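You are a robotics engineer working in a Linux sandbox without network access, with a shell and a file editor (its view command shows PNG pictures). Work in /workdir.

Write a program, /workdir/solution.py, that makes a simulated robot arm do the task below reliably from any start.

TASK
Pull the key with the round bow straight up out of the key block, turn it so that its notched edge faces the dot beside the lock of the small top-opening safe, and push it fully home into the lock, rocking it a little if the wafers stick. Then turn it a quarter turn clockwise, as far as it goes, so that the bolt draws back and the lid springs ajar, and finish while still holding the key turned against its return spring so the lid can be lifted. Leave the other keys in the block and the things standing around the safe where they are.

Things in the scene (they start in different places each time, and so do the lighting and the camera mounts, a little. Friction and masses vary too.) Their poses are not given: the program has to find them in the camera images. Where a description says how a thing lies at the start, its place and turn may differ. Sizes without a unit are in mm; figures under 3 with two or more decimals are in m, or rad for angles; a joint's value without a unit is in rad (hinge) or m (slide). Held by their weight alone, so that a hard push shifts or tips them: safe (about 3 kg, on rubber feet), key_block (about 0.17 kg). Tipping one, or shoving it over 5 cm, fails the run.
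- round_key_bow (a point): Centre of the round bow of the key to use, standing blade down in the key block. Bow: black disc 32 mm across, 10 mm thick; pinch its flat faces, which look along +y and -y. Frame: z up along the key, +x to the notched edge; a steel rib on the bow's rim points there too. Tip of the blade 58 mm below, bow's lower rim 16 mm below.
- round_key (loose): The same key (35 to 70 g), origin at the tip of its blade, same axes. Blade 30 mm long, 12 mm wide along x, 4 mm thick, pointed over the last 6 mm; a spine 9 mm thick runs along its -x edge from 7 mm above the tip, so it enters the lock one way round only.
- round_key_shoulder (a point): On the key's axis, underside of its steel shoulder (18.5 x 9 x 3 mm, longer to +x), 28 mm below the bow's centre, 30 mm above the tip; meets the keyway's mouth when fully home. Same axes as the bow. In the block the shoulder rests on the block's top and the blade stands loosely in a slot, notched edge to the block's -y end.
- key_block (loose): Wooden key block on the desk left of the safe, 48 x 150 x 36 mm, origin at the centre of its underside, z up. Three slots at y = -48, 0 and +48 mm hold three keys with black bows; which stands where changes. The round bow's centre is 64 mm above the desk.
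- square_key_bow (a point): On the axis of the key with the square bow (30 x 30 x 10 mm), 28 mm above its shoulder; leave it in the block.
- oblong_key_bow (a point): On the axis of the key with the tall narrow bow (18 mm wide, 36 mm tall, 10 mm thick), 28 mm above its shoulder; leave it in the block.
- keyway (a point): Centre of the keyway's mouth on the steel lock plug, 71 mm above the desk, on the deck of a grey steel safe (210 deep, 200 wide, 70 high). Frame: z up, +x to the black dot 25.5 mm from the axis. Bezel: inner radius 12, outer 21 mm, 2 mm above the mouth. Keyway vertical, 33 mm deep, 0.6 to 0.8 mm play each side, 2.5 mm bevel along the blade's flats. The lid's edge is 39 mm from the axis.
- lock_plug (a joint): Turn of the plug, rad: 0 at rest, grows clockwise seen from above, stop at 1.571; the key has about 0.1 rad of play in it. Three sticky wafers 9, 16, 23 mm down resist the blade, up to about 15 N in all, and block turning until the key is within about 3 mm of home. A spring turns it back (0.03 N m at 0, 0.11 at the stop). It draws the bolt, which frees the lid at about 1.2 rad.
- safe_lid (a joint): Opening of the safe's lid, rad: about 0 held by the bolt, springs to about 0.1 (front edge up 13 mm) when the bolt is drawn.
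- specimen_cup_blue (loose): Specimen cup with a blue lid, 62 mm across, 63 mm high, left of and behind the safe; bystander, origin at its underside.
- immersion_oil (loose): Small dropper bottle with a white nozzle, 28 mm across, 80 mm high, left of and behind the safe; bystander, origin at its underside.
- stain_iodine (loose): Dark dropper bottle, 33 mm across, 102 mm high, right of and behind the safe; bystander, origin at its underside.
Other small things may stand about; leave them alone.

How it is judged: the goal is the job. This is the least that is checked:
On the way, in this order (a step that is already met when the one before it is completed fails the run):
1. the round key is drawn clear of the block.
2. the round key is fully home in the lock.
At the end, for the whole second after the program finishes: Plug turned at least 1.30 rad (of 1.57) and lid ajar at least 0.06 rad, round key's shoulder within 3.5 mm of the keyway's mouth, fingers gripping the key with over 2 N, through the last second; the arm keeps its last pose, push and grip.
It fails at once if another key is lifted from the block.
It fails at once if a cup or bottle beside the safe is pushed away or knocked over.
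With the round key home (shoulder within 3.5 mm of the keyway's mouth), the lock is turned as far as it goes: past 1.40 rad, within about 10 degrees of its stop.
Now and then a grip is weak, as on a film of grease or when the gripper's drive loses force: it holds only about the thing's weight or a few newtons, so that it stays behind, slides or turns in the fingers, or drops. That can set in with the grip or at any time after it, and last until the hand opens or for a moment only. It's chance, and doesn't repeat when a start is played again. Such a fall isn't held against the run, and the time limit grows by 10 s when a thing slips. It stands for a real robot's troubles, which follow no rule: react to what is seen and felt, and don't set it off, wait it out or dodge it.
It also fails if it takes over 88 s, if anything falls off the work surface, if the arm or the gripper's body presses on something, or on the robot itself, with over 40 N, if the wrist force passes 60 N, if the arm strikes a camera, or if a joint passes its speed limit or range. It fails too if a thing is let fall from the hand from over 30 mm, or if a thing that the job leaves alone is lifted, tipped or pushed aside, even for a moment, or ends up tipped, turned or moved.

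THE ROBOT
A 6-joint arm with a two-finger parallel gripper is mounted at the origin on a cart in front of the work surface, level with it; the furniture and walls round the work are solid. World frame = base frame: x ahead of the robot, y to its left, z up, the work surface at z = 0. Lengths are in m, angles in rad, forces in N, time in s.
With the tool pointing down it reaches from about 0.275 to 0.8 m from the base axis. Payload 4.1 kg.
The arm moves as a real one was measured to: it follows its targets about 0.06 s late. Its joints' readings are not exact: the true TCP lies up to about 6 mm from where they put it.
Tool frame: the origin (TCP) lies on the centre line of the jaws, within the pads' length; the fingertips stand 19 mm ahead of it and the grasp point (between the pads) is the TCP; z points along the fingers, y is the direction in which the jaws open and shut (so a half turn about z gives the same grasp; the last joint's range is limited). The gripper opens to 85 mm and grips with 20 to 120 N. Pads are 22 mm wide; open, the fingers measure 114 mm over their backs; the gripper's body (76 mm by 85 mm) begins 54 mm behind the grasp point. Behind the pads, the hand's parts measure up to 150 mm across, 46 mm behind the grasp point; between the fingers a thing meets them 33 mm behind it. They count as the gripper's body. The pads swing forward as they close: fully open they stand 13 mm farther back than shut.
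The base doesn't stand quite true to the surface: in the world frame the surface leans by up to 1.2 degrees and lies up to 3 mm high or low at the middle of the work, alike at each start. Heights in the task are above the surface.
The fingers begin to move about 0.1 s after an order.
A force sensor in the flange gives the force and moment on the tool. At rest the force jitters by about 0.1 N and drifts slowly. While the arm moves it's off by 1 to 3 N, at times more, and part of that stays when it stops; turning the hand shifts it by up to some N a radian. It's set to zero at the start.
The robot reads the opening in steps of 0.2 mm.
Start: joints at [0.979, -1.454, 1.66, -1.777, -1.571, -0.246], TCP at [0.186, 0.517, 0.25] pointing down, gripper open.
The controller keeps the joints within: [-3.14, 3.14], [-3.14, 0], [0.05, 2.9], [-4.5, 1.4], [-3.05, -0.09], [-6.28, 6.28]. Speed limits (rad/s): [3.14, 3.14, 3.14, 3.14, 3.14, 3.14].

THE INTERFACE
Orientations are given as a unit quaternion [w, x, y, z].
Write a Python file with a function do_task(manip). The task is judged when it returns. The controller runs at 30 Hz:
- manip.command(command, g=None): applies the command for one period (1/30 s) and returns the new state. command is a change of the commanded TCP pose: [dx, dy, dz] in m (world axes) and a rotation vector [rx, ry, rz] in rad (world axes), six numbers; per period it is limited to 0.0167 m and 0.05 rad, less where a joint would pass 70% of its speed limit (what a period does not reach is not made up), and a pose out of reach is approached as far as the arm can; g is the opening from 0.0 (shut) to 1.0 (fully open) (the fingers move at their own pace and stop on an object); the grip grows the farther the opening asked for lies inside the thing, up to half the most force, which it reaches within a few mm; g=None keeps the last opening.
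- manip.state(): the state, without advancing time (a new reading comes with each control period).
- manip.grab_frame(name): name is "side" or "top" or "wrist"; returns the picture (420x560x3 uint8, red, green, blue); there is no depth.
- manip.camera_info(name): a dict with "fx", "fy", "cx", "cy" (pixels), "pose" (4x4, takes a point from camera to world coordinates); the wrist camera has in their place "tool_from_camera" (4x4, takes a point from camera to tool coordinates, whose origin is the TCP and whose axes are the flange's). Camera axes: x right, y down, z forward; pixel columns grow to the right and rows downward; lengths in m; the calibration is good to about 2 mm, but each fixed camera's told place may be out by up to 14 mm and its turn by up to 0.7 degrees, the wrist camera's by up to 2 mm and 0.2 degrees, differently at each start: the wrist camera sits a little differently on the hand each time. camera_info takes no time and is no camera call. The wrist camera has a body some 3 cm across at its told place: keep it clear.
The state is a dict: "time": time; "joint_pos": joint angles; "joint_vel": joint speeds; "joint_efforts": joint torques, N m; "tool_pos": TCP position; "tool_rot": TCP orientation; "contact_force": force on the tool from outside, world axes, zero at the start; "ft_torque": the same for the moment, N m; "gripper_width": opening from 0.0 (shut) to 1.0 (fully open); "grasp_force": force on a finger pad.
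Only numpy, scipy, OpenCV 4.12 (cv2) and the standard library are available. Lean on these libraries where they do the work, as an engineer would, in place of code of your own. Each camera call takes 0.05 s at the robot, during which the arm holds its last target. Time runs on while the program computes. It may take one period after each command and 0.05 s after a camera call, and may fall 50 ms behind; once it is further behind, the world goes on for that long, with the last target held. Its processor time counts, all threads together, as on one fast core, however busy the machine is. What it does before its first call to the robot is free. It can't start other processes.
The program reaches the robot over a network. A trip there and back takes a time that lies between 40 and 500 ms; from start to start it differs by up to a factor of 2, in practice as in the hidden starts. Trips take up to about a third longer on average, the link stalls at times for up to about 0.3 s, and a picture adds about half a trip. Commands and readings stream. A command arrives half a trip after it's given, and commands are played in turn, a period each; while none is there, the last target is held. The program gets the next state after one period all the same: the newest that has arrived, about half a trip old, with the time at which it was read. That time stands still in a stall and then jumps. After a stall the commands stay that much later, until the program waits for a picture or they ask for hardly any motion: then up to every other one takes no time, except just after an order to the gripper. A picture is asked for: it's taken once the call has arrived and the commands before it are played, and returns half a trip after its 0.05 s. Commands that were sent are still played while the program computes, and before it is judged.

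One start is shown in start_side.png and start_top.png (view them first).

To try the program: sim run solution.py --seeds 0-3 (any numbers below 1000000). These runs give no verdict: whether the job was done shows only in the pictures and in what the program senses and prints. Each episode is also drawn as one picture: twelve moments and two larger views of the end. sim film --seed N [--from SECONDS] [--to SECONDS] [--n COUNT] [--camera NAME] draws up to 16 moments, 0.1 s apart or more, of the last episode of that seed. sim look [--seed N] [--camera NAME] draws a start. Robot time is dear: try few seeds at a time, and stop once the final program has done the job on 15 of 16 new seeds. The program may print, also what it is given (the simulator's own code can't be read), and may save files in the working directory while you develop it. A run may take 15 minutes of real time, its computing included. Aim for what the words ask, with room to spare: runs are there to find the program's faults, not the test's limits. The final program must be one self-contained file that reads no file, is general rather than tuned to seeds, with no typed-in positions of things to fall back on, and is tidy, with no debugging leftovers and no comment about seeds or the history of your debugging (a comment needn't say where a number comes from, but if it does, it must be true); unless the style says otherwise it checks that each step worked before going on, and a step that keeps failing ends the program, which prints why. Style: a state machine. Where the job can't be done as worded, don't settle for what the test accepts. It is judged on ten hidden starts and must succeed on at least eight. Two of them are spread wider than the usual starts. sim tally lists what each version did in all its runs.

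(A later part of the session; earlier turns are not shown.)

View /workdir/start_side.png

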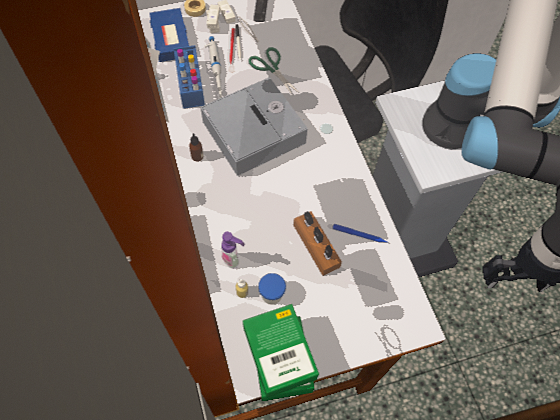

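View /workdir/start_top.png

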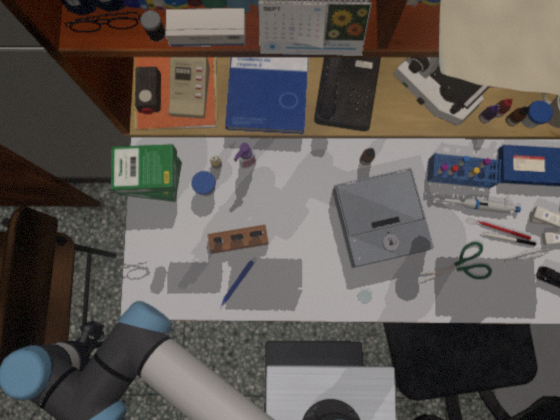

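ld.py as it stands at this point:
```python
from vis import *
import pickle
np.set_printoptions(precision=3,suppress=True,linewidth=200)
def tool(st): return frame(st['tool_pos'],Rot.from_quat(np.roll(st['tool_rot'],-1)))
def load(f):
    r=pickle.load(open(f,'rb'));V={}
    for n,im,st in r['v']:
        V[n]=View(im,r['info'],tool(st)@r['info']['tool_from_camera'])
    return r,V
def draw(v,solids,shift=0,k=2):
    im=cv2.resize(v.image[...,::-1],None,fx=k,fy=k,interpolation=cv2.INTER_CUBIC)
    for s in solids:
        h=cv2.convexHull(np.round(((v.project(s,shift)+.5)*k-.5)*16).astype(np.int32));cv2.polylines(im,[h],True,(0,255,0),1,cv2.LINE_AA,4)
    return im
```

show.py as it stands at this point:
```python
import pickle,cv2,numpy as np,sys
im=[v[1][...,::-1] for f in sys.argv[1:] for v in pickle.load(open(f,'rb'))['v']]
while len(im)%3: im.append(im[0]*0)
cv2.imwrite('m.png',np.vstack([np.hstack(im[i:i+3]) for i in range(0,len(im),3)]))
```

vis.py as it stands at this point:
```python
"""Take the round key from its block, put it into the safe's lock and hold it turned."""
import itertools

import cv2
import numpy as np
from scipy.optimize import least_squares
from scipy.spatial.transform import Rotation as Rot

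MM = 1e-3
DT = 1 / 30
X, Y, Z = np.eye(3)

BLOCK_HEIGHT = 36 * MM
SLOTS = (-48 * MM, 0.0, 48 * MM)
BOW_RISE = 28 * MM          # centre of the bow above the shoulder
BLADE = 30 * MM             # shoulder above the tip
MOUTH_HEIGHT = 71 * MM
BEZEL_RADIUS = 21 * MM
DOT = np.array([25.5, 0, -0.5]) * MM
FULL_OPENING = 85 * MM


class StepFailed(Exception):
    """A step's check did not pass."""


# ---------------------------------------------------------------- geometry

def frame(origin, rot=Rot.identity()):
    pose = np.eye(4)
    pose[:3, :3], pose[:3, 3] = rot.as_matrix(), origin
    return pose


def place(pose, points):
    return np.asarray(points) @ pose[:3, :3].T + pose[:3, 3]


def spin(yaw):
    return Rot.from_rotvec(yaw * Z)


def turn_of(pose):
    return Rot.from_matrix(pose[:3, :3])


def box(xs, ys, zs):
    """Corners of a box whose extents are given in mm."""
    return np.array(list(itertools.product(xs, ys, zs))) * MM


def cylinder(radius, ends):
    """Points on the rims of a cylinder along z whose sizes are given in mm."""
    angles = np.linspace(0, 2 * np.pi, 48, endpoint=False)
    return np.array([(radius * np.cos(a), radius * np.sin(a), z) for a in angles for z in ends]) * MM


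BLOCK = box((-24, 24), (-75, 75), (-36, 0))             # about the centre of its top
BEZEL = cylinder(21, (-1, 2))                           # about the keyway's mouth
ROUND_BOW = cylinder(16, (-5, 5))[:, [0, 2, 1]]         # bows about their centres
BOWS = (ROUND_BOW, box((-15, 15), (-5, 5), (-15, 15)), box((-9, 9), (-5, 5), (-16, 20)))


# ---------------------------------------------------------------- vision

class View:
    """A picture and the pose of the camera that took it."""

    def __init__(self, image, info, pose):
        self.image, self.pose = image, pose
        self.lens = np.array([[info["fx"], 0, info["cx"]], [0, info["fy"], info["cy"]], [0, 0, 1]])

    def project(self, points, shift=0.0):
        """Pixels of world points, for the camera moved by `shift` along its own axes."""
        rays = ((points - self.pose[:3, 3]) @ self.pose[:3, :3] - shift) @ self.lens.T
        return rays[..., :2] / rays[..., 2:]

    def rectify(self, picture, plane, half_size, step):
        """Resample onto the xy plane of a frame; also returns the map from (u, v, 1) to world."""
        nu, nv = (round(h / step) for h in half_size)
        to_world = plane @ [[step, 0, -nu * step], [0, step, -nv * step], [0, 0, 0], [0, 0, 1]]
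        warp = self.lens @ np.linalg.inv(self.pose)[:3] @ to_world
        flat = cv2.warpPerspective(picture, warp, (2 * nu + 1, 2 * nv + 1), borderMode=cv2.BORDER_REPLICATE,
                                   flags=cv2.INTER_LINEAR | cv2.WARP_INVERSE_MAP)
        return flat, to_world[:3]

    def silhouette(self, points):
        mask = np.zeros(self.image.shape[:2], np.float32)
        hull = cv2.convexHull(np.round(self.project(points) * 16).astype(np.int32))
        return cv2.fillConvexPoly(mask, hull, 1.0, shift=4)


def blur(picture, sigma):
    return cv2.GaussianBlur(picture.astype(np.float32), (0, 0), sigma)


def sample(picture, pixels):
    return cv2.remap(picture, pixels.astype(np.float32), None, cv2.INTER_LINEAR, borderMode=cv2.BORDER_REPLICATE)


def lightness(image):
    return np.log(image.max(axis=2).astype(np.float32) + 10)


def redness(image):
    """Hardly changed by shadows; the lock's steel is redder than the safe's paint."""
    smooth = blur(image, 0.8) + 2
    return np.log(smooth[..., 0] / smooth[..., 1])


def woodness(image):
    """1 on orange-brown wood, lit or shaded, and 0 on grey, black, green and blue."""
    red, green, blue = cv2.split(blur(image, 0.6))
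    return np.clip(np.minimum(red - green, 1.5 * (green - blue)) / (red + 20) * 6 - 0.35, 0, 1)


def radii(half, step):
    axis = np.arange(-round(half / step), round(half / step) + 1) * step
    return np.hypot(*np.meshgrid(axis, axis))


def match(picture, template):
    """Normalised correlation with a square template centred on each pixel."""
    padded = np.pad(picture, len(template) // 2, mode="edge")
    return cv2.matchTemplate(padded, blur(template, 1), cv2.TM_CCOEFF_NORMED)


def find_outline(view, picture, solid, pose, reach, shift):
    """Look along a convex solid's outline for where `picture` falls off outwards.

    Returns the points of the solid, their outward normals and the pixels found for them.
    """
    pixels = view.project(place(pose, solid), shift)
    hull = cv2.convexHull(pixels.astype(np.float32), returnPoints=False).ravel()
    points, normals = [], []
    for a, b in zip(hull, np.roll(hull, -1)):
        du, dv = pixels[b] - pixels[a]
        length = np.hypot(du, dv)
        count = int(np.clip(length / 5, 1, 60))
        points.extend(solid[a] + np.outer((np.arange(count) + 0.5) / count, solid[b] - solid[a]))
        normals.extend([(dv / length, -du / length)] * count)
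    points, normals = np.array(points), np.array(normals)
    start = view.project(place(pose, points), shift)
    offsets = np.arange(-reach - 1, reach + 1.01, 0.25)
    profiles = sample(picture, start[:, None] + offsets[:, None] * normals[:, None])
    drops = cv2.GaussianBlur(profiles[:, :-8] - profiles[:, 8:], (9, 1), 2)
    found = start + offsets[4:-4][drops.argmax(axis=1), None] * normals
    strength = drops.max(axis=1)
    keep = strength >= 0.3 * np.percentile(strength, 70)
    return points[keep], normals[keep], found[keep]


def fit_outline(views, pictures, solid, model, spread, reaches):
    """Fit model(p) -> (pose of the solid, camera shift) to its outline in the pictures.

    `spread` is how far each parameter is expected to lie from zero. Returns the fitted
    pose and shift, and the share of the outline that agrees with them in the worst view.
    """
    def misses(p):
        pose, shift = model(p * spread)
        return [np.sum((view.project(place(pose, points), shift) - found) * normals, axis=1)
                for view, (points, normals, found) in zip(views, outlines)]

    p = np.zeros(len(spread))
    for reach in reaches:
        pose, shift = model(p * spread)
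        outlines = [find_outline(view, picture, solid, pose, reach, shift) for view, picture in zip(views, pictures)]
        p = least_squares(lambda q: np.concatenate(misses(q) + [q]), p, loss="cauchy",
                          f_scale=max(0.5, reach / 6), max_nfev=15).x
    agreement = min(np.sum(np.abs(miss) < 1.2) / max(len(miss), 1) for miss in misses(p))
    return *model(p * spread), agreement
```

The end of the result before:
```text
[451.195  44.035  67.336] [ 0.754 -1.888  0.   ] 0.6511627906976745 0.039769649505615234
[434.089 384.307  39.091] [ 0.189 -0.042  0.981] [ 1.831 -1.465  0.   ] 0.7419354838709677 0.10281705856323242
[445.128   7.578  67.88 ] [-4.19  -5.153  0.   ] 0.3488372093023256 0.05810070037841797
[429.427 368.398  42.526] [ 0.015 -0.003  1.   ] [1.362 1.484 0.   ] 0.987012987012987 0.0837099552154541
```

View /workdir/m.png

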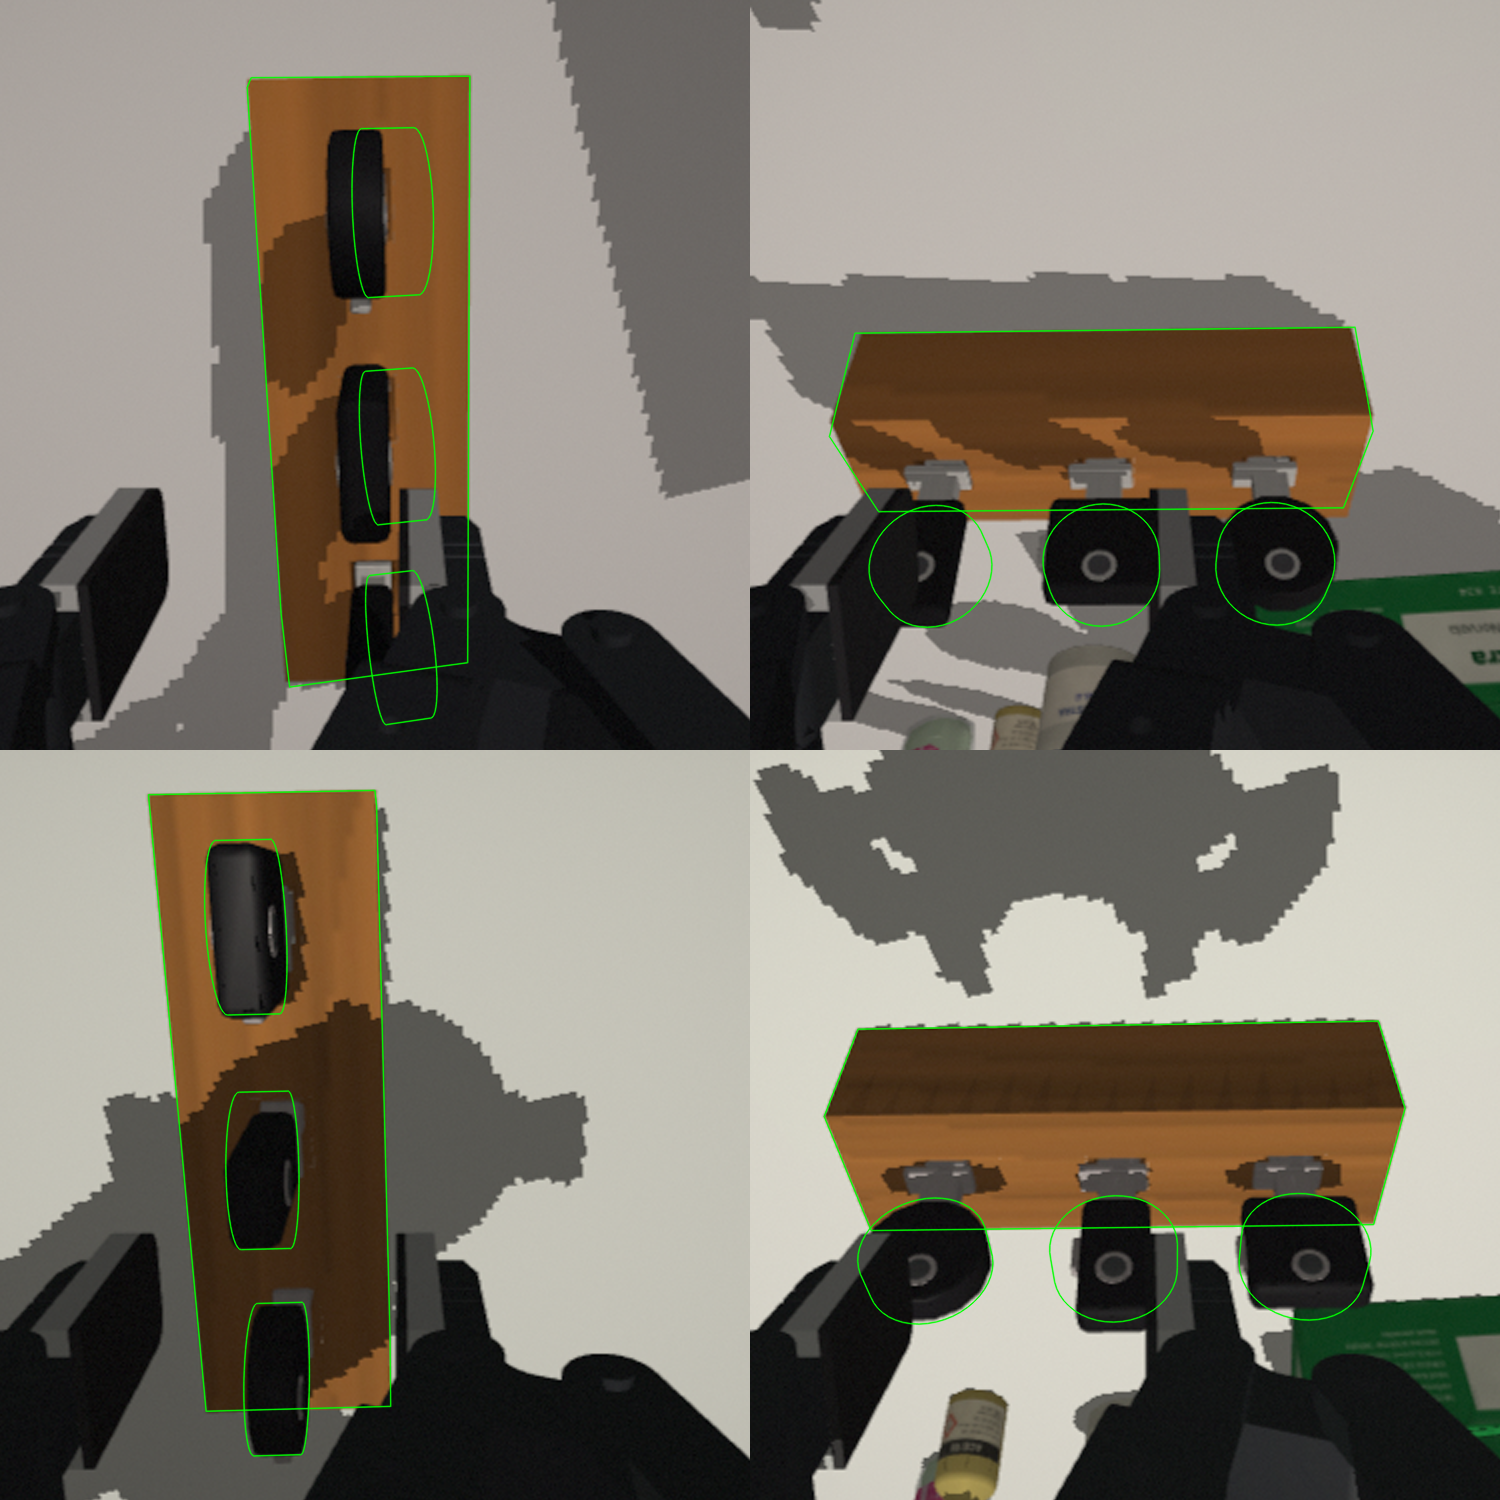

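```bash
cd /workdir; cat > vis2.py <<'E'


def spot_block(view):
    """Rough pose of the block's top in the overhead picture: the wooden patch of its size."""
    step = 2 * MM
    wood, to_world = view.rectify(woodness(view.image), frame([0.5, 0, BLOCK_HEIGHT]), (0.33, 0.8), step)
    mask = cv2.morphologyEx((wood > 0.5).astype(np.uint8), cv2.MORPH_CLOSE, np.ones((5, 5)))
    best, least = None, 35 * MM
    for contour in cv2.findContours(mask, cv2.RETR_LIST, cv2.CHAIN_APPROX_NONE)[0]:
        (u, v), (width, length), angle = cv2.minAreaRect(contour)
        if width > length:
            width, length, angle = length, width, angle + 90
        hollow = 1 - cv2.contourArea(contour) / max(width * length, 1)
        misfit = abs(width * step - 50 * MM) + abs(length * step - 150 * MM) + hollow * 50 * MM
        if misfit < least:
            best, least = frame(to_world @ [u, v, 1], spin(np.radians((angle + 90) % 180 - 90))), misfit
    if best is None:
        raise StepFailed("no key block in the overhead picture")
    return best


def spot_lock(view):
    """Rough pose of the keyway in the overhead picture: a bright ring next to the lid's black handle."""
    step = 2 * MM
    light, to_world = view.rectify(lightness(view.image), frame([0.5, 0, MOUTH_HEIGHT]), (0.3, 0.6), step)
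    radius = radii(28 * MM, step)
    ring = match(light, (radius < BEZEL_RADIUS) - 2.5 * (radius < 6 * MM))
    x, y = np.meshgrid(np.arange(34, 74, 2), np.arange(-50, 51, 2))
    handle = -blur((abs(x - 52) < 7) & (abs(y) < 35), 1).reshape(1, -1)
    yaws = np.radians(np.arange(-180, 180, 4))
    turned = np.outer(np.exp(1j * yaws), x + 1j * y) * MM / step
    turned = np.dstack([turned.real, turned.imag])
    best, highest = None, 0.15
    for v, u in np.argwhere((ring == cv2.dilate(ring, np.ones((9, 9)))) & (ring > 0.2)):
        bar = cv2.matchTemplate(sample(light, turned + (u, v)), handle, cv2.TM_CCOEFF_NORMED)
        score = ring[v, u] * bar.max() ** 5
        if score > highest:
            best, highest = frame(to_world @ [u, v, 1], spin(yaws[bar.argmax()])), score
    if best is None:
        raise StepFailed("no lock in the overhead picture")
    return best


def triangulate(views, points):
    """Where the rays from the cameras through the given world points meet."""
    across = []
    for view, point in zip(views, points):
        ray = point - view.pose[:3, 3]
        across.append(np.eye(3) - np.outer(ray, ray) / (ray @ ray))
    return np.linalg.solve(sum(across), sum(a @ view.pose[:3, 3] for a, view in zip(across, views)))


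def bezel_picture(view, rough):
    """Redness, limited to the range from paint to steel, and where the bezel seems to be."""
    step = 1 * MM
    red = redness(view.image)
    flat, to_world = view.rectify(red, rough, (0.06, 0.06), step)
    paint = np.median(flat[:, 40:])
    score = match(np.clip(flat, paint - 0.02, paint + 0.12), radii(27 * MM, step) < BEZEL_RADIUS)
    u, v = cv2.minMaxLoc(score)[3]
    steel = np.median(cv2.getRectSubPix(flat, (29, 29), (u, v)))
    return np.clip(red, paint, steel), to_world @ [u, v, 1]


def locate_lock(views, rough):
    """Pose of the keyway, and the wrist camera's shift on its mount, from close pictures."""
    pictures, centres = zip(*(bezel_picture(view, rough) for view in views))
    centre = triangulate(views, centres) - 2 * MM * Z
    pose, shift, agreement = fit_outline(views, pictures, BEZEL, lambda p: (frame(centre + p[:3]), np.append(p[3:], 0)),
                                         np.array([5, 5, 5, 2, 2]) * MM, (10, 5, 3))
    if agreement < 0.6 or abs(pose[2, 3] - MOUTH_HEIGHT) > 15 * MM:
        raise StepFailed("the pictures of the lock's bezel disagree")
    step, dots = 0.25 * MM, []
    band = (abs(radii(32 * MM, step) - DOT[0]) < 2.5 * MM).astype(np.uint8)
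    for view in views:
        view.pose = view.pose @ frame(shift)
        flat, to_world = view.rectify(-lightness(view.image), pose @ frame(DOT * Z), (32 * MM, 32 * MM), step)
        u, v = cv2.minMaxLoc(match(flat, radii(4 * MM, step) < 2.5 * MM), band)[3]
        dots.append(to_world @ [u, v, 1] - pose[:3, 3])
    if np.ptp(dots, axis=0).max() > 2 * MM:
        raise StepFailed("the pictures of the lock's dot disagree")
    dot = np.mean(dots, axis=0)
    print("DBG lock", pose[:3, 3] / MM, shift / MM, agreement, np.array(dots).ravel() / MM)
    return frame(pose[:3, 3], spin(np.arctan2(dot[1], dot[0]))), shift


def locate_block(views, rough):
    """Pose of the block's top from close pictures, first level and then with the desk's lean."""
    pictures = [woodness(view.image) for view in views]
    level, _, _ = fit_outline(views, pictures, BLOCK, lambda p: (rough @ frame(p[:3], spin(p[3])), 0),
                              np.array([0.02, 0.02, 0.005, 0.1]), (50, 30, 15, 8))
    pose, _, agreement = fit_outline(views, pictures, BLOCK, lambda p: (level @ frame(p[:3], Rot.from_rotvec(p[3:])), 0),
                                     np.array([0.005] * 3 + [0.015] * 3), (4, 3))
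    print("DBG block", pose[:3, 3] / MM, pose[:3, 2], agreement)
    if agreement < 0.6 or pose[2, 2] < np.cos(0.05):
        raise StepFailed("the pictures of the key block disagree")
    return pose


def blackness(view, block):
    """1 on the black bows and 0 on wood and desk, judged against the brightness of the block's wood."""
    light = blur(view.image.max(axis=2), 0.6)
    wood = woodness(view.image)
    level = np.median(light[wood * view.silhouette(place(block, BLOCK)) > 0.5])
    return np.clip(2.5 - 4 * light / level, 0, 1) * (1 - wood)


def locate_round_key(view, block):
    """Pose of the round bow, from a picture that shows the faces of all three bows."""
    black = blackness(view, block)
    seats = [block @ frame([0, y, BOW_RISE], spin(-np.pi / 2)) for y in SLOTS]
    misfit = np.zeros((3, 3))
    for i, seat in enumerate(seats):
        around = view.silhouette(place(seat, box((-20, 20), (-5, 5), (-17, 22))))
        for j, bow in enumerate(BOWS):
            misfit[i, j] = np.sum(around * abs(black - view.silhouette(place(seat, bow)))) / around.sum()
    costs = {order: misfit[order, range(3)].sum() for order in itertools.permutations(range(3))}
    best = min(costs, key=costs.get)
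    rival = min(cost for order, cost in costs.items() if order[0] != best[0])
    seat = seats[best[0]]
    bow, _, agreement = fit_outline([view], [black], ROUND_BOW, lambda p: (seat @ frame([*p, 0]), 0),
                                    np.array([2, 2]) * MM, (5, 3))
    print("DBG keys", best, costs[best], rival, agreement, (np.linalg.inv(seat) @ bow)[:3, 3] / MM)
    if rival - costs[best] < 0.03 or agreement < 0.5:
        raise StepFailed("cannot tell which key has the round bow")
    return bow
E
cat > arm.py <<'E'


# ---------------------------------------------------------------- the arm

class Arm:
    """Streams poses to the robot and keeps track of what was commanded."""

    def __init__(self, manip):
        self.manip = manip
        self.state = manip.state()
        self.target = self.pose
        self.camera = manip.camera_info("wrist")
        self.mount = np.array(self.camera["tool_from_camera"])

    @property
    def pose(self):
        return frame(self.state["tool_pos"], Rot.from_quat(np.roll(self.state["tool_rot"], -1)))

    @property
    def wrench(self):
        return np.concatenate([self.state["contact_force"], self.state["ft_torque"]])

    @property
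    def opening(self):
        return self.state["gripper_width"] * FULL_OPENING

    def step(self, target, opening=None):
        turn = (turn_of(target) * turn_of(self.target).inv()).as_rotvec()
        change = np.concatenate([target[:3, 3] - self.target[:3, 3], turn])
        self.state = self.manip.command(change, None if opening is None else opening / FULL_OPENING)
        self.target = target

    def path(self, goal, speed=0.3, turn_rate=1.3):
        """The poses, one a period, of a smooth straight move."""
        origin, rot = self.target[:3, 3], turn_of(self.target)
        travel, turn = goal[:3, 3] - origin, (turn_of(goal) * rot.inv()).as_rotvec()
        distance, angle = np.linalg.norm(travel), np.linalg.norm(turn)
        duration = max(1.5 * distance / speed, 1.5 * angle / turn_rate, 2 * np.sqrt(distance), np.sqrt(angle), DT)
        for t in np.linspace(0, 1, int(np.ceil(duration / DT)) + 1)[1:]:
            share = t * t * (3 - 2 * t)
            yield frame(origin + share * travel, Rot.from_rotvec(share * turn) * rot)

    def move(self, goal, **pace):
        for pose in self.path(goal, **pace):
            self.step(pose)

    def hold(self, seconds, opening=None):
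        """Keep still and return the mean wrench felt meanwhile."""
        felt = []
        for _ in range(round(seconds / DT)):
            self.step(self.target, opening)
            felt.append(self.wrench)
        return np.mean(felt, axis=0)

    def settle(self):
        """Wait until the delayed readings show the arm at rest on its target."""
        for _ in range(60):
            self.step(self.target)
            error = np.linalg.inv(self.target) @ self.pose
            arrived = np.linalg.norm(error[:3, 3]) < 1 * MM and turn_of(error).magnitude() < 0.005
            if arrived and np.abs(self.state["joint_vel"]).max() < 0.015:
                return
        self.target = self.pose
        raise StepFailed("the arm did not reach its target")

    def look(self):
        self.settle()
        image = self.manip.grab_frame("wrist")
        self.state = self.manip.state()
        return View(image, self.camera, self.pose @ self.mount)

    def look_at(self, point, rot, in_camera):
        """Take a picture with the hand turned to `rot` and `point` at the given camera coordinates."""
        self.move(frame(point - rot.apply(place(self.mount, in_camera)), rot))
        return self.look()
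E
cat > log.py <<'E'


# ---- development harness
import pickle as _pk, time as _tm, traceback as _tb
_do = do_task
class _Log:
    def __init__(s,m): s.m=m; s.st=[]; s.v=[]
    def state(s): return s.m.state()
    def camera_info(s,n): return s.m.camera_info(n)
    def command(s,c,g=None):
        r=s.m.command(c,g); s.st.append((np.array(c),g,r)); return r
    def grab_frame(s,n):
        im=s.m.grab_frame(n); s.v.append((len(s.v),im,s.m.state())); return im
def do_task(m):
    np.set_printoptions(precision=3,suppress=True,linewidth=200)
    l=_Log(m)
    try: _do(l)
    except Exception: print(_tb.format_exc())
    finally:
        tag='%05d'%(int(abs(m.camera_info('top')['pose'][0][3])*1e8)%100000)
        print('log',tag)
        _pk.dump(dict(v=l.v,st=l.st,info=m.camera_info('wrist'),top=m.camera_info('top'),side=m.camera_info('side')),open('/workdir/d/r%s.pkl'%tag,'wb'))
E
cat > ex2.py <<'E'

HAND = Rot.from_rotvec(np.pi*Y)
def do_task(m):
    a=Arm(m);c=m.camera_info('top');v=View(m.grab_frame('top'),c,c['pose'])
    B=spot_block(v);L=spot_lock(v)
    a.hold(DT,40*MM)
    r=turn_of(L)*HAND
    vs=[a.look_at(L[:3,3],spin(y)*r,(x,-.025,.19)) for y,x in((-np.pi/2,-.02),(0,.03),(0,-.06))]
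    L,sh=locate_lock(vs,L);a.mount=a.mount@frame(sh)
    r=turn_of(B)*HAND
    vs=[a.look_at(B[:3,3],r*Rot.from_rotvec(-.5*Y),(0,-.025,.21)),a.look_at(B[:3,3],spin(-np.pi/2)*r,(-.01,-.04,.26))]
    B=locate_block(vs,B);K=locate_round_key(vs[0],B)
    G=K@frame([0,0,0],HAND)
    a.move(frame(.05*Z)@G);a.move(G,speed=.08);a.look()
    a.hold(1.3,0);a.look()
    a.move(frame(.04*B[:3,2])@G,speed=.04);a.look()
    a.move(frame(.1*Z)@G);a.look()
    L=frame(L[:3,3],Rot.align_vectors([B[:3,2]],[Z])[0]*turn_of(L))
    at=lambda d,y=0:L@frame([0,0,.058-d],spin(y)*HAND)
    a.move(at(-.03));a.look();a.move(at(-.004));a.look()
    w0=a.hold(.3);d=-.004
    while d<.034 and np.linalg.norm((a.wrench-w0)[:3])<20:
        d+=DT*(.003 if d<.027 else .001);a.step(at(d))
    a.hold(.8);m.grab_frame('wrist');print(d,a.wrench-w0)
    if d>.027:
        d-=.0005;a.move(at(d));y=0
        while y>-1.8 and abs(a.wrench[5]-w0[5])<.4 and np.linalg.norm((a.wrench-w0)[:3])<35:
            y-=DT*(.5 if y>-1.45 else .15);a.step(at(d,y))
        a.hold(.6);m.grab_frame('wrist');print(y,a.wrench-w0)
E
cat vis.py vis2.py arm.py ex2.py log.py > dev.py; sim run dev.py --seeds 11
```

```text
seed 11: ran (10.97 s, 0.56 s of it while the program computed)
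  peaks (forces smoothed over 0.04 s; joint_speed as a share of its limit): {'wrist_N': 2.57, 'joint_speed': 0.41}
  printed:
    Traceback (most recent call last):
      File "/workdir/dev.py", line 418, in do_task
        try: _do(l)
             ~~~^^^
      File "/workdir/dev.py", line 381, in do_task
        L,sh=locate_lock(vs,L);a.mount=a.mount@frame(sh)
             ~~~~~~~~~~~^^^^^^
      File "/workdir/dev.py", line 243, in locate_lock
        raise StepFailed("the pictures of the lock's bezel disagree")
    program.StepFailed: the pictures of the lock's bezel disagree
    
    log 89720
seed 11 drawn, picture: /workdir/pics/film_4_11.png
1 run
```

```bash
cd /workdir; cat > t5.py <<'E'
from ld import *
exec(open('vis2.py').read())
r,V=load('d/r89720.pkl');L=spot_lock(View(V[0].image,r['top'],r['top']['pose']))
vs=[V[i] for i in (1,2,3)]
pictures, centres = zip(*(bezel_picture(view, L) for view in vs));print(np.array(centres)*1e3);centre=triangulate(vs,centres)-2*MM*Z;print(centre)
pose, shift, agreement = fit_outline(vs, pictures, BEZEL, lambda p: (frame(centre + p[:3]), np.append(p[3:], 0)),np.array([5, 5, 5, 2, 2]) * MM, (10, 5, 3))
print(pose[:3,3],shift*1e3,agreement)
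o=[]
for v,p in zip(vs,pictures):
    im=draw(v,[place(pose,BEZEL)],shift,4);pt,n,f=find_outline(v,p,BEZEL,pose,3,shift)
    for q in f: cv2.circle(im,tuple(((q+.5)*4).astype(int)),2,(0,0,255),-1)
    c=tuple(v.project(centre)*4)
    o.append(np.vstack([cv2.getRectSubPix(im,(560,560),c),cv2.getRectSubPix(cv2.cvtColor(cv2.resize(cv2.normalize(p,None,0,255,32).astype(np.uint8),None,fx=4,fy=4),8),(560,560),c),v.image[...,::-1]]))
cv2.imwrite('m.png',np.hstack(o))
E
python3 t5.py
```

View /workdir/m.png

```text
[[450.128  43.728  71.   ]
 [451.106  43.52   71.   ]
 [451.876  42.334  71.   ]]
[0.451 0.043 0.072]
[0.451 0.044 0.07 ] [ 1.033 -0.303  0.   ] 0.52
```

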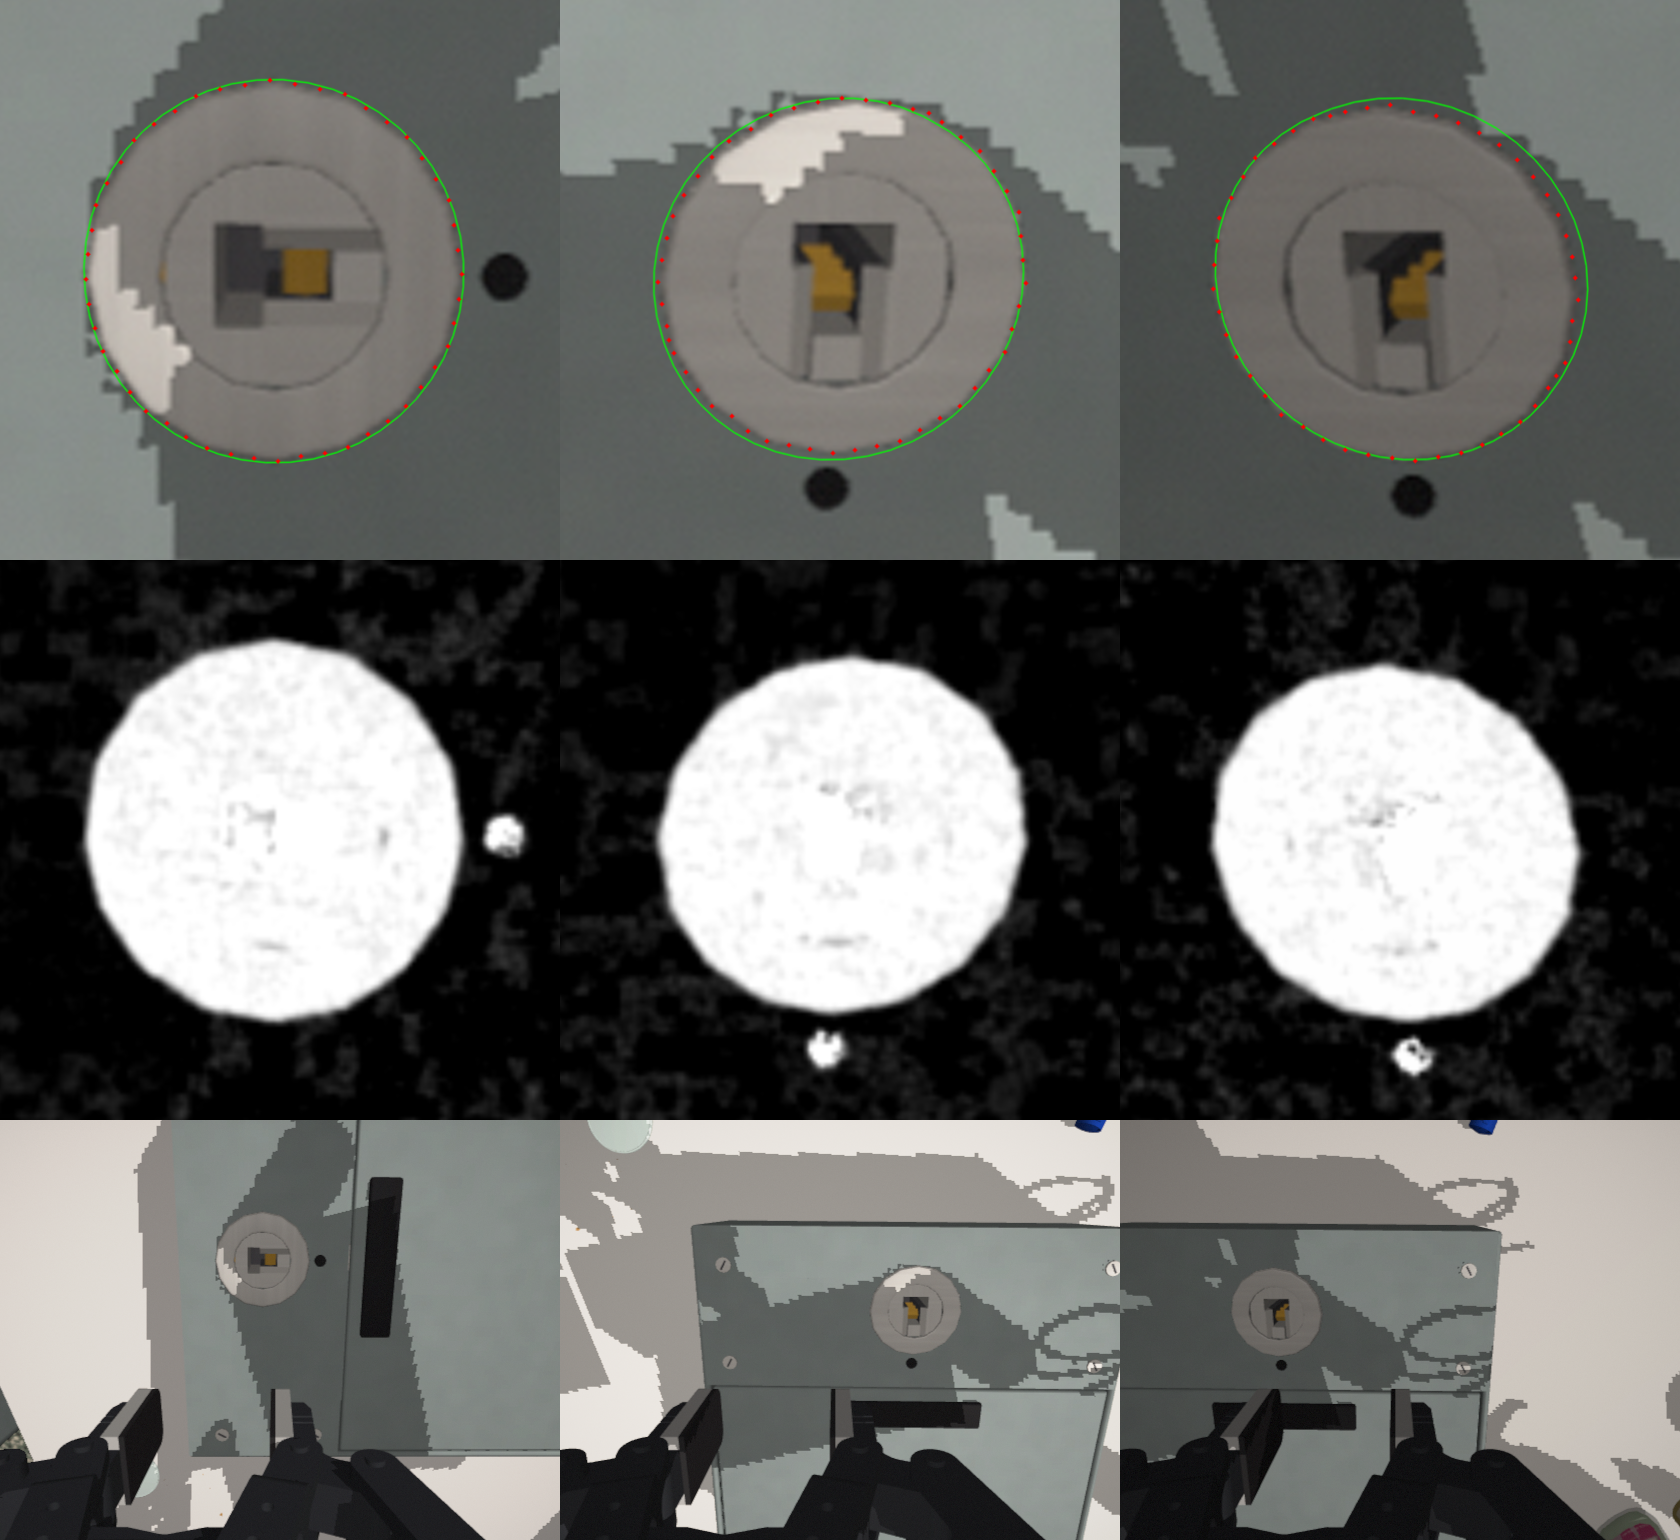

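```bash
cd /workdir; cat >> t5.py <<'E'
for rad in (20.7,21):
  for e in ((0,),(0,1),(0,2)):
    S=cylinder(rad,e)
    pose, shift, agreement = fit_outline(vs, pictures, S, lambda p: (frame(centre + p[:3]), np.append(p[3:], 0)),np.array([5, 5, 5, 2, 2]) * MM, (10, 5, 3))
    res=[]
    for v,p in zip(vs,pictures):
        pt,n,f=find_outline(v,p,S,pose,3,shift);m=((v.project(place(pose,pt),shift)-f)*n).sum(1);res+=[m.mean(),m.std()]
    print(rad,e,pose[:3,3]*1e3,shift*1e3,agreement,np.array(res))
step=.0001
for name,t,sg in (('dot',radii(4*MM,step)<2.5*MM,-1),('gap',abs(radii(14*MM,step)-12.2*MM)<.3*MM,-1)):
    pts=[];vv=[View(v.image,r['info'],v.pose@frame(shift)) for v in vs]
    for v in vv:
        g=lightness(v.image)
        if name=='gap': g=-np.minimum(cv2.morphologyEx(g,cv2.MORPH_BLACKHAT,np.ones((3,3))),.1)
        flat,M=v.rectify(sg*g,pose,(.034,.034),step);u,w=cv2.minMaxLoc(match(flat,t))[3];pts.append(M@[u,w,1])
    print(name,(triangulate(vv,pts)-pose[:3,3])*1e3,(np.array(pts)-pose[:3,3]).ravel()*1e3)
E
python3 t5.py
```

```text
[[450.128  43.728  71.   ]
 [451.106  43.52   71.   ]
 [451.876  42.334  71.   ]]
[0.451 0.043 0.072]
[0.451 0.044 0.07 ] [ 1.033 -0.303  0.   ] 0.52
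20.7 (0,) [450.742  44.068  73.154] [0.798 0.075 0.   ] 0.6666666666666666 [0.167 0.286 0.089 0.551 0.214 1.087]
20.7 (0, 1) [450.736  44.112  72.127] [0.799 0.039 0.   ] 0.62 [0.141 0.288 0.19  0.506 0.405 1.253]
20.7 (0, 2) [450.811  44.188  71.292] [ 0.856 -0.036  0.   ] 0.66 [0.208 0.29  0.32  0.676 0.6   1.249]
21 (0,) [450.924  44.146  71.995] [ 0.951 -0.165  0.   ] 0.625 [0.552 0.297 0.5   0.86  0.578 1.102]
21 (0, 1) [450.925  44.189  71.014] [ 0.942 -0.217  0.   ] 0.6 [0.578 0.303 0.565 0.848 0.83  1.321]
21 (0, 2) [450.964  44.217  70.012] [ 0.971 -0.262  0.   ] 0.58 [0.573 0.302 0.685 0.958 0.92  1.386]
dot [24.768 -5.498  1.445] [25.1 -5.6  0.  24.8 -5.2  0.  25.5 -6.3  0. ]
gap [-0.256  0.167  4.397] [-0.1 -0.1  0.   0.3  1.   0.   0.7 -1.7  0. ]
```

```bash
cd /workdir; cat >> t5.py <<'E'
print()
for e in ((0,),(-2,0),(-3,0)):
  S=cylinder(20.8,e)
  for v,p in zip(vs,pictures):
    pose,_,ag=fit_outline([v],[p],S,lambda p:(frame(centre+p),0),np.array([.02]*3),(10,5,3))
    pt,n,f=find_outline(v,p,S,pose,3,0);m=((v.project(place(pose,pt))-f)*n).sum(1)
    print(e,pose[:3,3]*1e3,m.std(),v.pose[:3,3]*1e3)
for n,im,st in r['v']: print(st['time'],st['joint_vel'],st['joint_pos'])
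# straightness
def edge(g,us,v0,v1,sg):
    d=sg*cv2.Sobel(blur(g,1),cv2.CV_32F,0,1);o=[]
    for u in us:
        k=v0+d[v0:v1,u].argmax();a,b,c=d[k-1:k+2,u];o.append(k+.5*(a-c)/(a-2*b+c))
    o=np.array(o);print(o-np.polyval(np.polyfit(us,o,1),us),o[[0,-1]])
edge(vs[1].image[...,0],np.arange(180,556,20),92,104,-1)
edge(vs[2].image[...,0],np.arange(4,345,20),95,108,-1)
edge(vs[0].image[...,0].T,np.arange(4,300,20),158,190,-1)
E
python3 t5.py | tail -16
```

```text
(0,) [449.88   44.163  71.444] 0.28697869404074916 [459.4    62.42  260.644]
(0,) [450.598  43.62   71.714] 0.3072033771470518 [401.165  16.454 260.682]
(0,) [451.41   42.484  71.506] 0.3118047822311635 [419.879 104.484 260.595]
(-2, 0) [449.877  44.156  71.42 ] 0.30028198552915963 [459.4    62.42  260.644]
(-2, 0) [450.938  43.802  70.883] 0.3363406011768436 [401.165  16.454 260.682]
(-2, 0) [451.688  41.893  70.336] 0.38716921365211976 [419.879 104.484 260.595]
(-3, 0) [449.878  44.156  71.42 ] 0.30028198552915664 [459.4    62.42  260.644]
(-3, 0) [451.14   43.91   70.456] 0.38810436740650095 [401.165  16.454 260.682]
(-3, 0) [451.844  41.569  69.724] 0.45727453460694734 [419.879 104.484 260.595]
0.4167 [0.001 0.001 0.002 0.001 0.002 0.001] [ 0.979 -1.453  1.66  -1.777 -1.571 -0.246]
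5.0333 [-0.    -0.001 -0.001 -0.002  0.003 -0.001] [-0.326 -1.66   2.178 -2.089 -1.571 -1.687]
7.8417 [ 0.001 -0.001  0.001 -0.002  0.004 -0.001] [-0.332 -1.555  2.079 -2.094 -1.571 -3.264]
9.45 [-0.002  0.001  0.005  0.     0.001  0.002] [-0.135 -1.5    2.02  -2.091 -1.571 -3.067]
[ 0.013 -0.159 -0.077  0.03  -0.133 -0.012  0.082 -0.058  0.011  0.115 -0.026  0.088  0.177  0.041  0.115  0.212  0.035  0.949 -1.402] [100.13  101.459]
[-0.238 -0.746 -0.501 -0.518 -0.289 -0.048 -0.083  0.184  0.432  0.43   0.65   0.865  0.841  1.136  1.354  1.355  1.575 -6.398] [102.374  96.397]
[-8.056  2.538  1.952  1.611  1.467  1.268  0.878  0.764  0.398  0.21  -0.078 -0.264 -0.626 -0.913 -1.152] [160.087 186.124]
```

```bash
cd /workdir; python3 - <<'E'
s=open('vis.py').read()
s=s.replace('BEZEL = cylinder(21, (-1, 2))                           # about the keyway\'s mouth','BEZEL = cylinder(20.8, (2,))                            # its faceted top, about the keyway\'s mouth')
a=s.index('def fit_outline')
s=s[:a]+'''def fit_outline(views, pictures, solid, model, spread, reaches):
    """Fit model(p) -> (pose of the solid, shift of each camera) to its outline in the pictures.

    `spread` is how far each parameter is expected to lie from zero. Returns the fitted
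    pose and shifts, and the share of the outline that agrees with them in the worst view.
    """
    def misses(p):
        pose, shifts = model(p * spread)
        return [np.sum((view.project(place(pose, points), shift) - found) * normals, axis=1)
                for view, shift, (points, normals, found) in zip(views, shifts, outlines)]

    p = np.zeros(len(spread))
    for reach in reaches:
        pose, shifts = model(p * spread)
        outlines = [find_outline(view, picture, solid, pose, reach, shift)
                    for view, picture, shift in zip(views, pictures, shifts)]
        p = least_squares(lambda q: np.concatenate(misses(q) + [q]), p, loss="cauchy",
                          f_scale=max(0.7, reach / 5), max_nfev=25).x
    agreement = min(np.sum(np.abs(miss) < 1.2) / max(len(miss), 1) for miss in misses(p))
    return *model(p * spread), agreement
'''
open('vis.py','w').write(s)
s=open('vis2.py').read()
a=s.index('def triangulate');b=s.index('def bezel_picture');s=s[:a]+s[b:]
a=s.index('def locate_lock');b=s.index('    if agreement < 0.6 or abs(pose')
s=s[:a]+'''def locate_lock(views, rough):
    """Pose of the keyway, and the wrist camera's shift on its mount.

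    The shift shows when the pictures are taken from one place with the hand turned differently.
    """
    pictures, centres = zip(*(bezel_picture(view, rough) for view in views))
    centre = np.mean(centres, axis=0)
    pose, (shift, *_), agreement = fit_outline(
        views, pictures, BEZEL, lambda p: (frame(centre + p[:3]), [np.append(p[3:], 0)] * len(views)),
        np.array([10, 10, 10, 2, 2]) * MM, (10, 5, 3))
'''+s[b:]
a=s.index('def locate_block');b=s.index('def blackness')
s=s[:a]+'''def locate_block(above, aslant, rough):
    """Pose of the block's top, with the desk's lean. Corrects the slanted view's place to agree with it."""
    views = (above, aslant)
    pictures = [woodness(view.image) for view in views]

    def model(start, lean):
        return lambda p: (start @ frame(p[:3], Rot.from_rotvec(p[3:6] * (lean, lean, 1))), (0, p[6:]))

    spread = np.array([0.02, 0.02, 0.01, 0.015, 0.015, 0.1, 0.003, 0.003, 0.003])
    level = fit_outline(views, pictures, BLOCK, model(rough, lean=0), spread, (50, 30, 15, 8))[0]
    pose, shifts, agreement = fit_outline(views, pictures, BLOCK, model(level, lean=1), spread, (10, 5, 3))
    print("DBG block", pose[:3, 3] / MM, pose[:3, 2], shifts[1] / MM, agreement)
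    if agreement < 0.6 or pose[2, 2] < np.cos(0.05):
        raise StepFailed("the pictures of the key block disagree")
    aslant.pose = aslant.pose @ frame(shifts[1])
    return pose


'''+s[b:]
s=s.replace("frame([*p, 0]), 0)","frame([*p, 0]), [0])")
open('vis2.py','w').write(s)
s=open('ex2.py').read()
a=s.index('    a.hold(DT,40');b=s.index('    L,sh=')
s=s[:a]+'''    a.move(L@frame(.1*Z,spin(-np.pi/2)*HAND));L,_=locate_lock([a.look()],L)
    vs=[]
    for y in (-np.pi/2,0):
        a.move(L@frame(.058*Z,spin(y)*HAND));vs.append(a.look())
    a.hold(DT,36*MM);a.move(frame(.04*Z)@a.target)
'''+s[b:]
s=s.replace('locate_block(vs,B)','locate_block(vs[1],vs[0],B)').replace('a.move(frame(.05*Z)@G);','a.move(frame(.045*Z)@G);a.look();')
open('ex2.py','w').write(s)
E
cat vis.py vis2.py arm.py ex2.py log.py > dev.py; sim run dev.py --seeds 11; python3 show.py d/r89720.pkl
```

View /workdir/m.png

```text
seed 11: ran (49.75 s, 0.72 s of it while the program computed)
  peaks (forces smoothed over 0.04 s; joint_speed as a share of its limit): {'wrist_N': 30.79, 'joint_speed': 0.56}
  printed:
    DBG lock [450.264  43.683  69.695] [-0.006  0.013  0.   ] 1.0 [25.   -5.75 -0.5 ]
    DBG lock [451.007  43.955  69.455] [ 0.708 -0.692  0.   ] 1.0 [25.25 -6.   -0.5  25.75 -5.75 -0.5 ]
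    DBG block [431.319 384.281  42.232] [ 0.009 -0.004  1.   ] [ 0.985  0.913 -1.406] 0.967741935483871
    DBG keys (2, 1, 0) 0.3747825473546982 0.4398321881890297 0.55 [0.36  1.607 0.   ]
    0.027566666666666552 [-14.653   2.809  27.189   0.79    4.178  -0.001]
    -1.8016666666666592 [-3.605  2.866 12.481  1.205  0.422  0.161]
    log 89720
seed 11 drawn, picture: /workdir/pics/film_5_11.png
1 run
```

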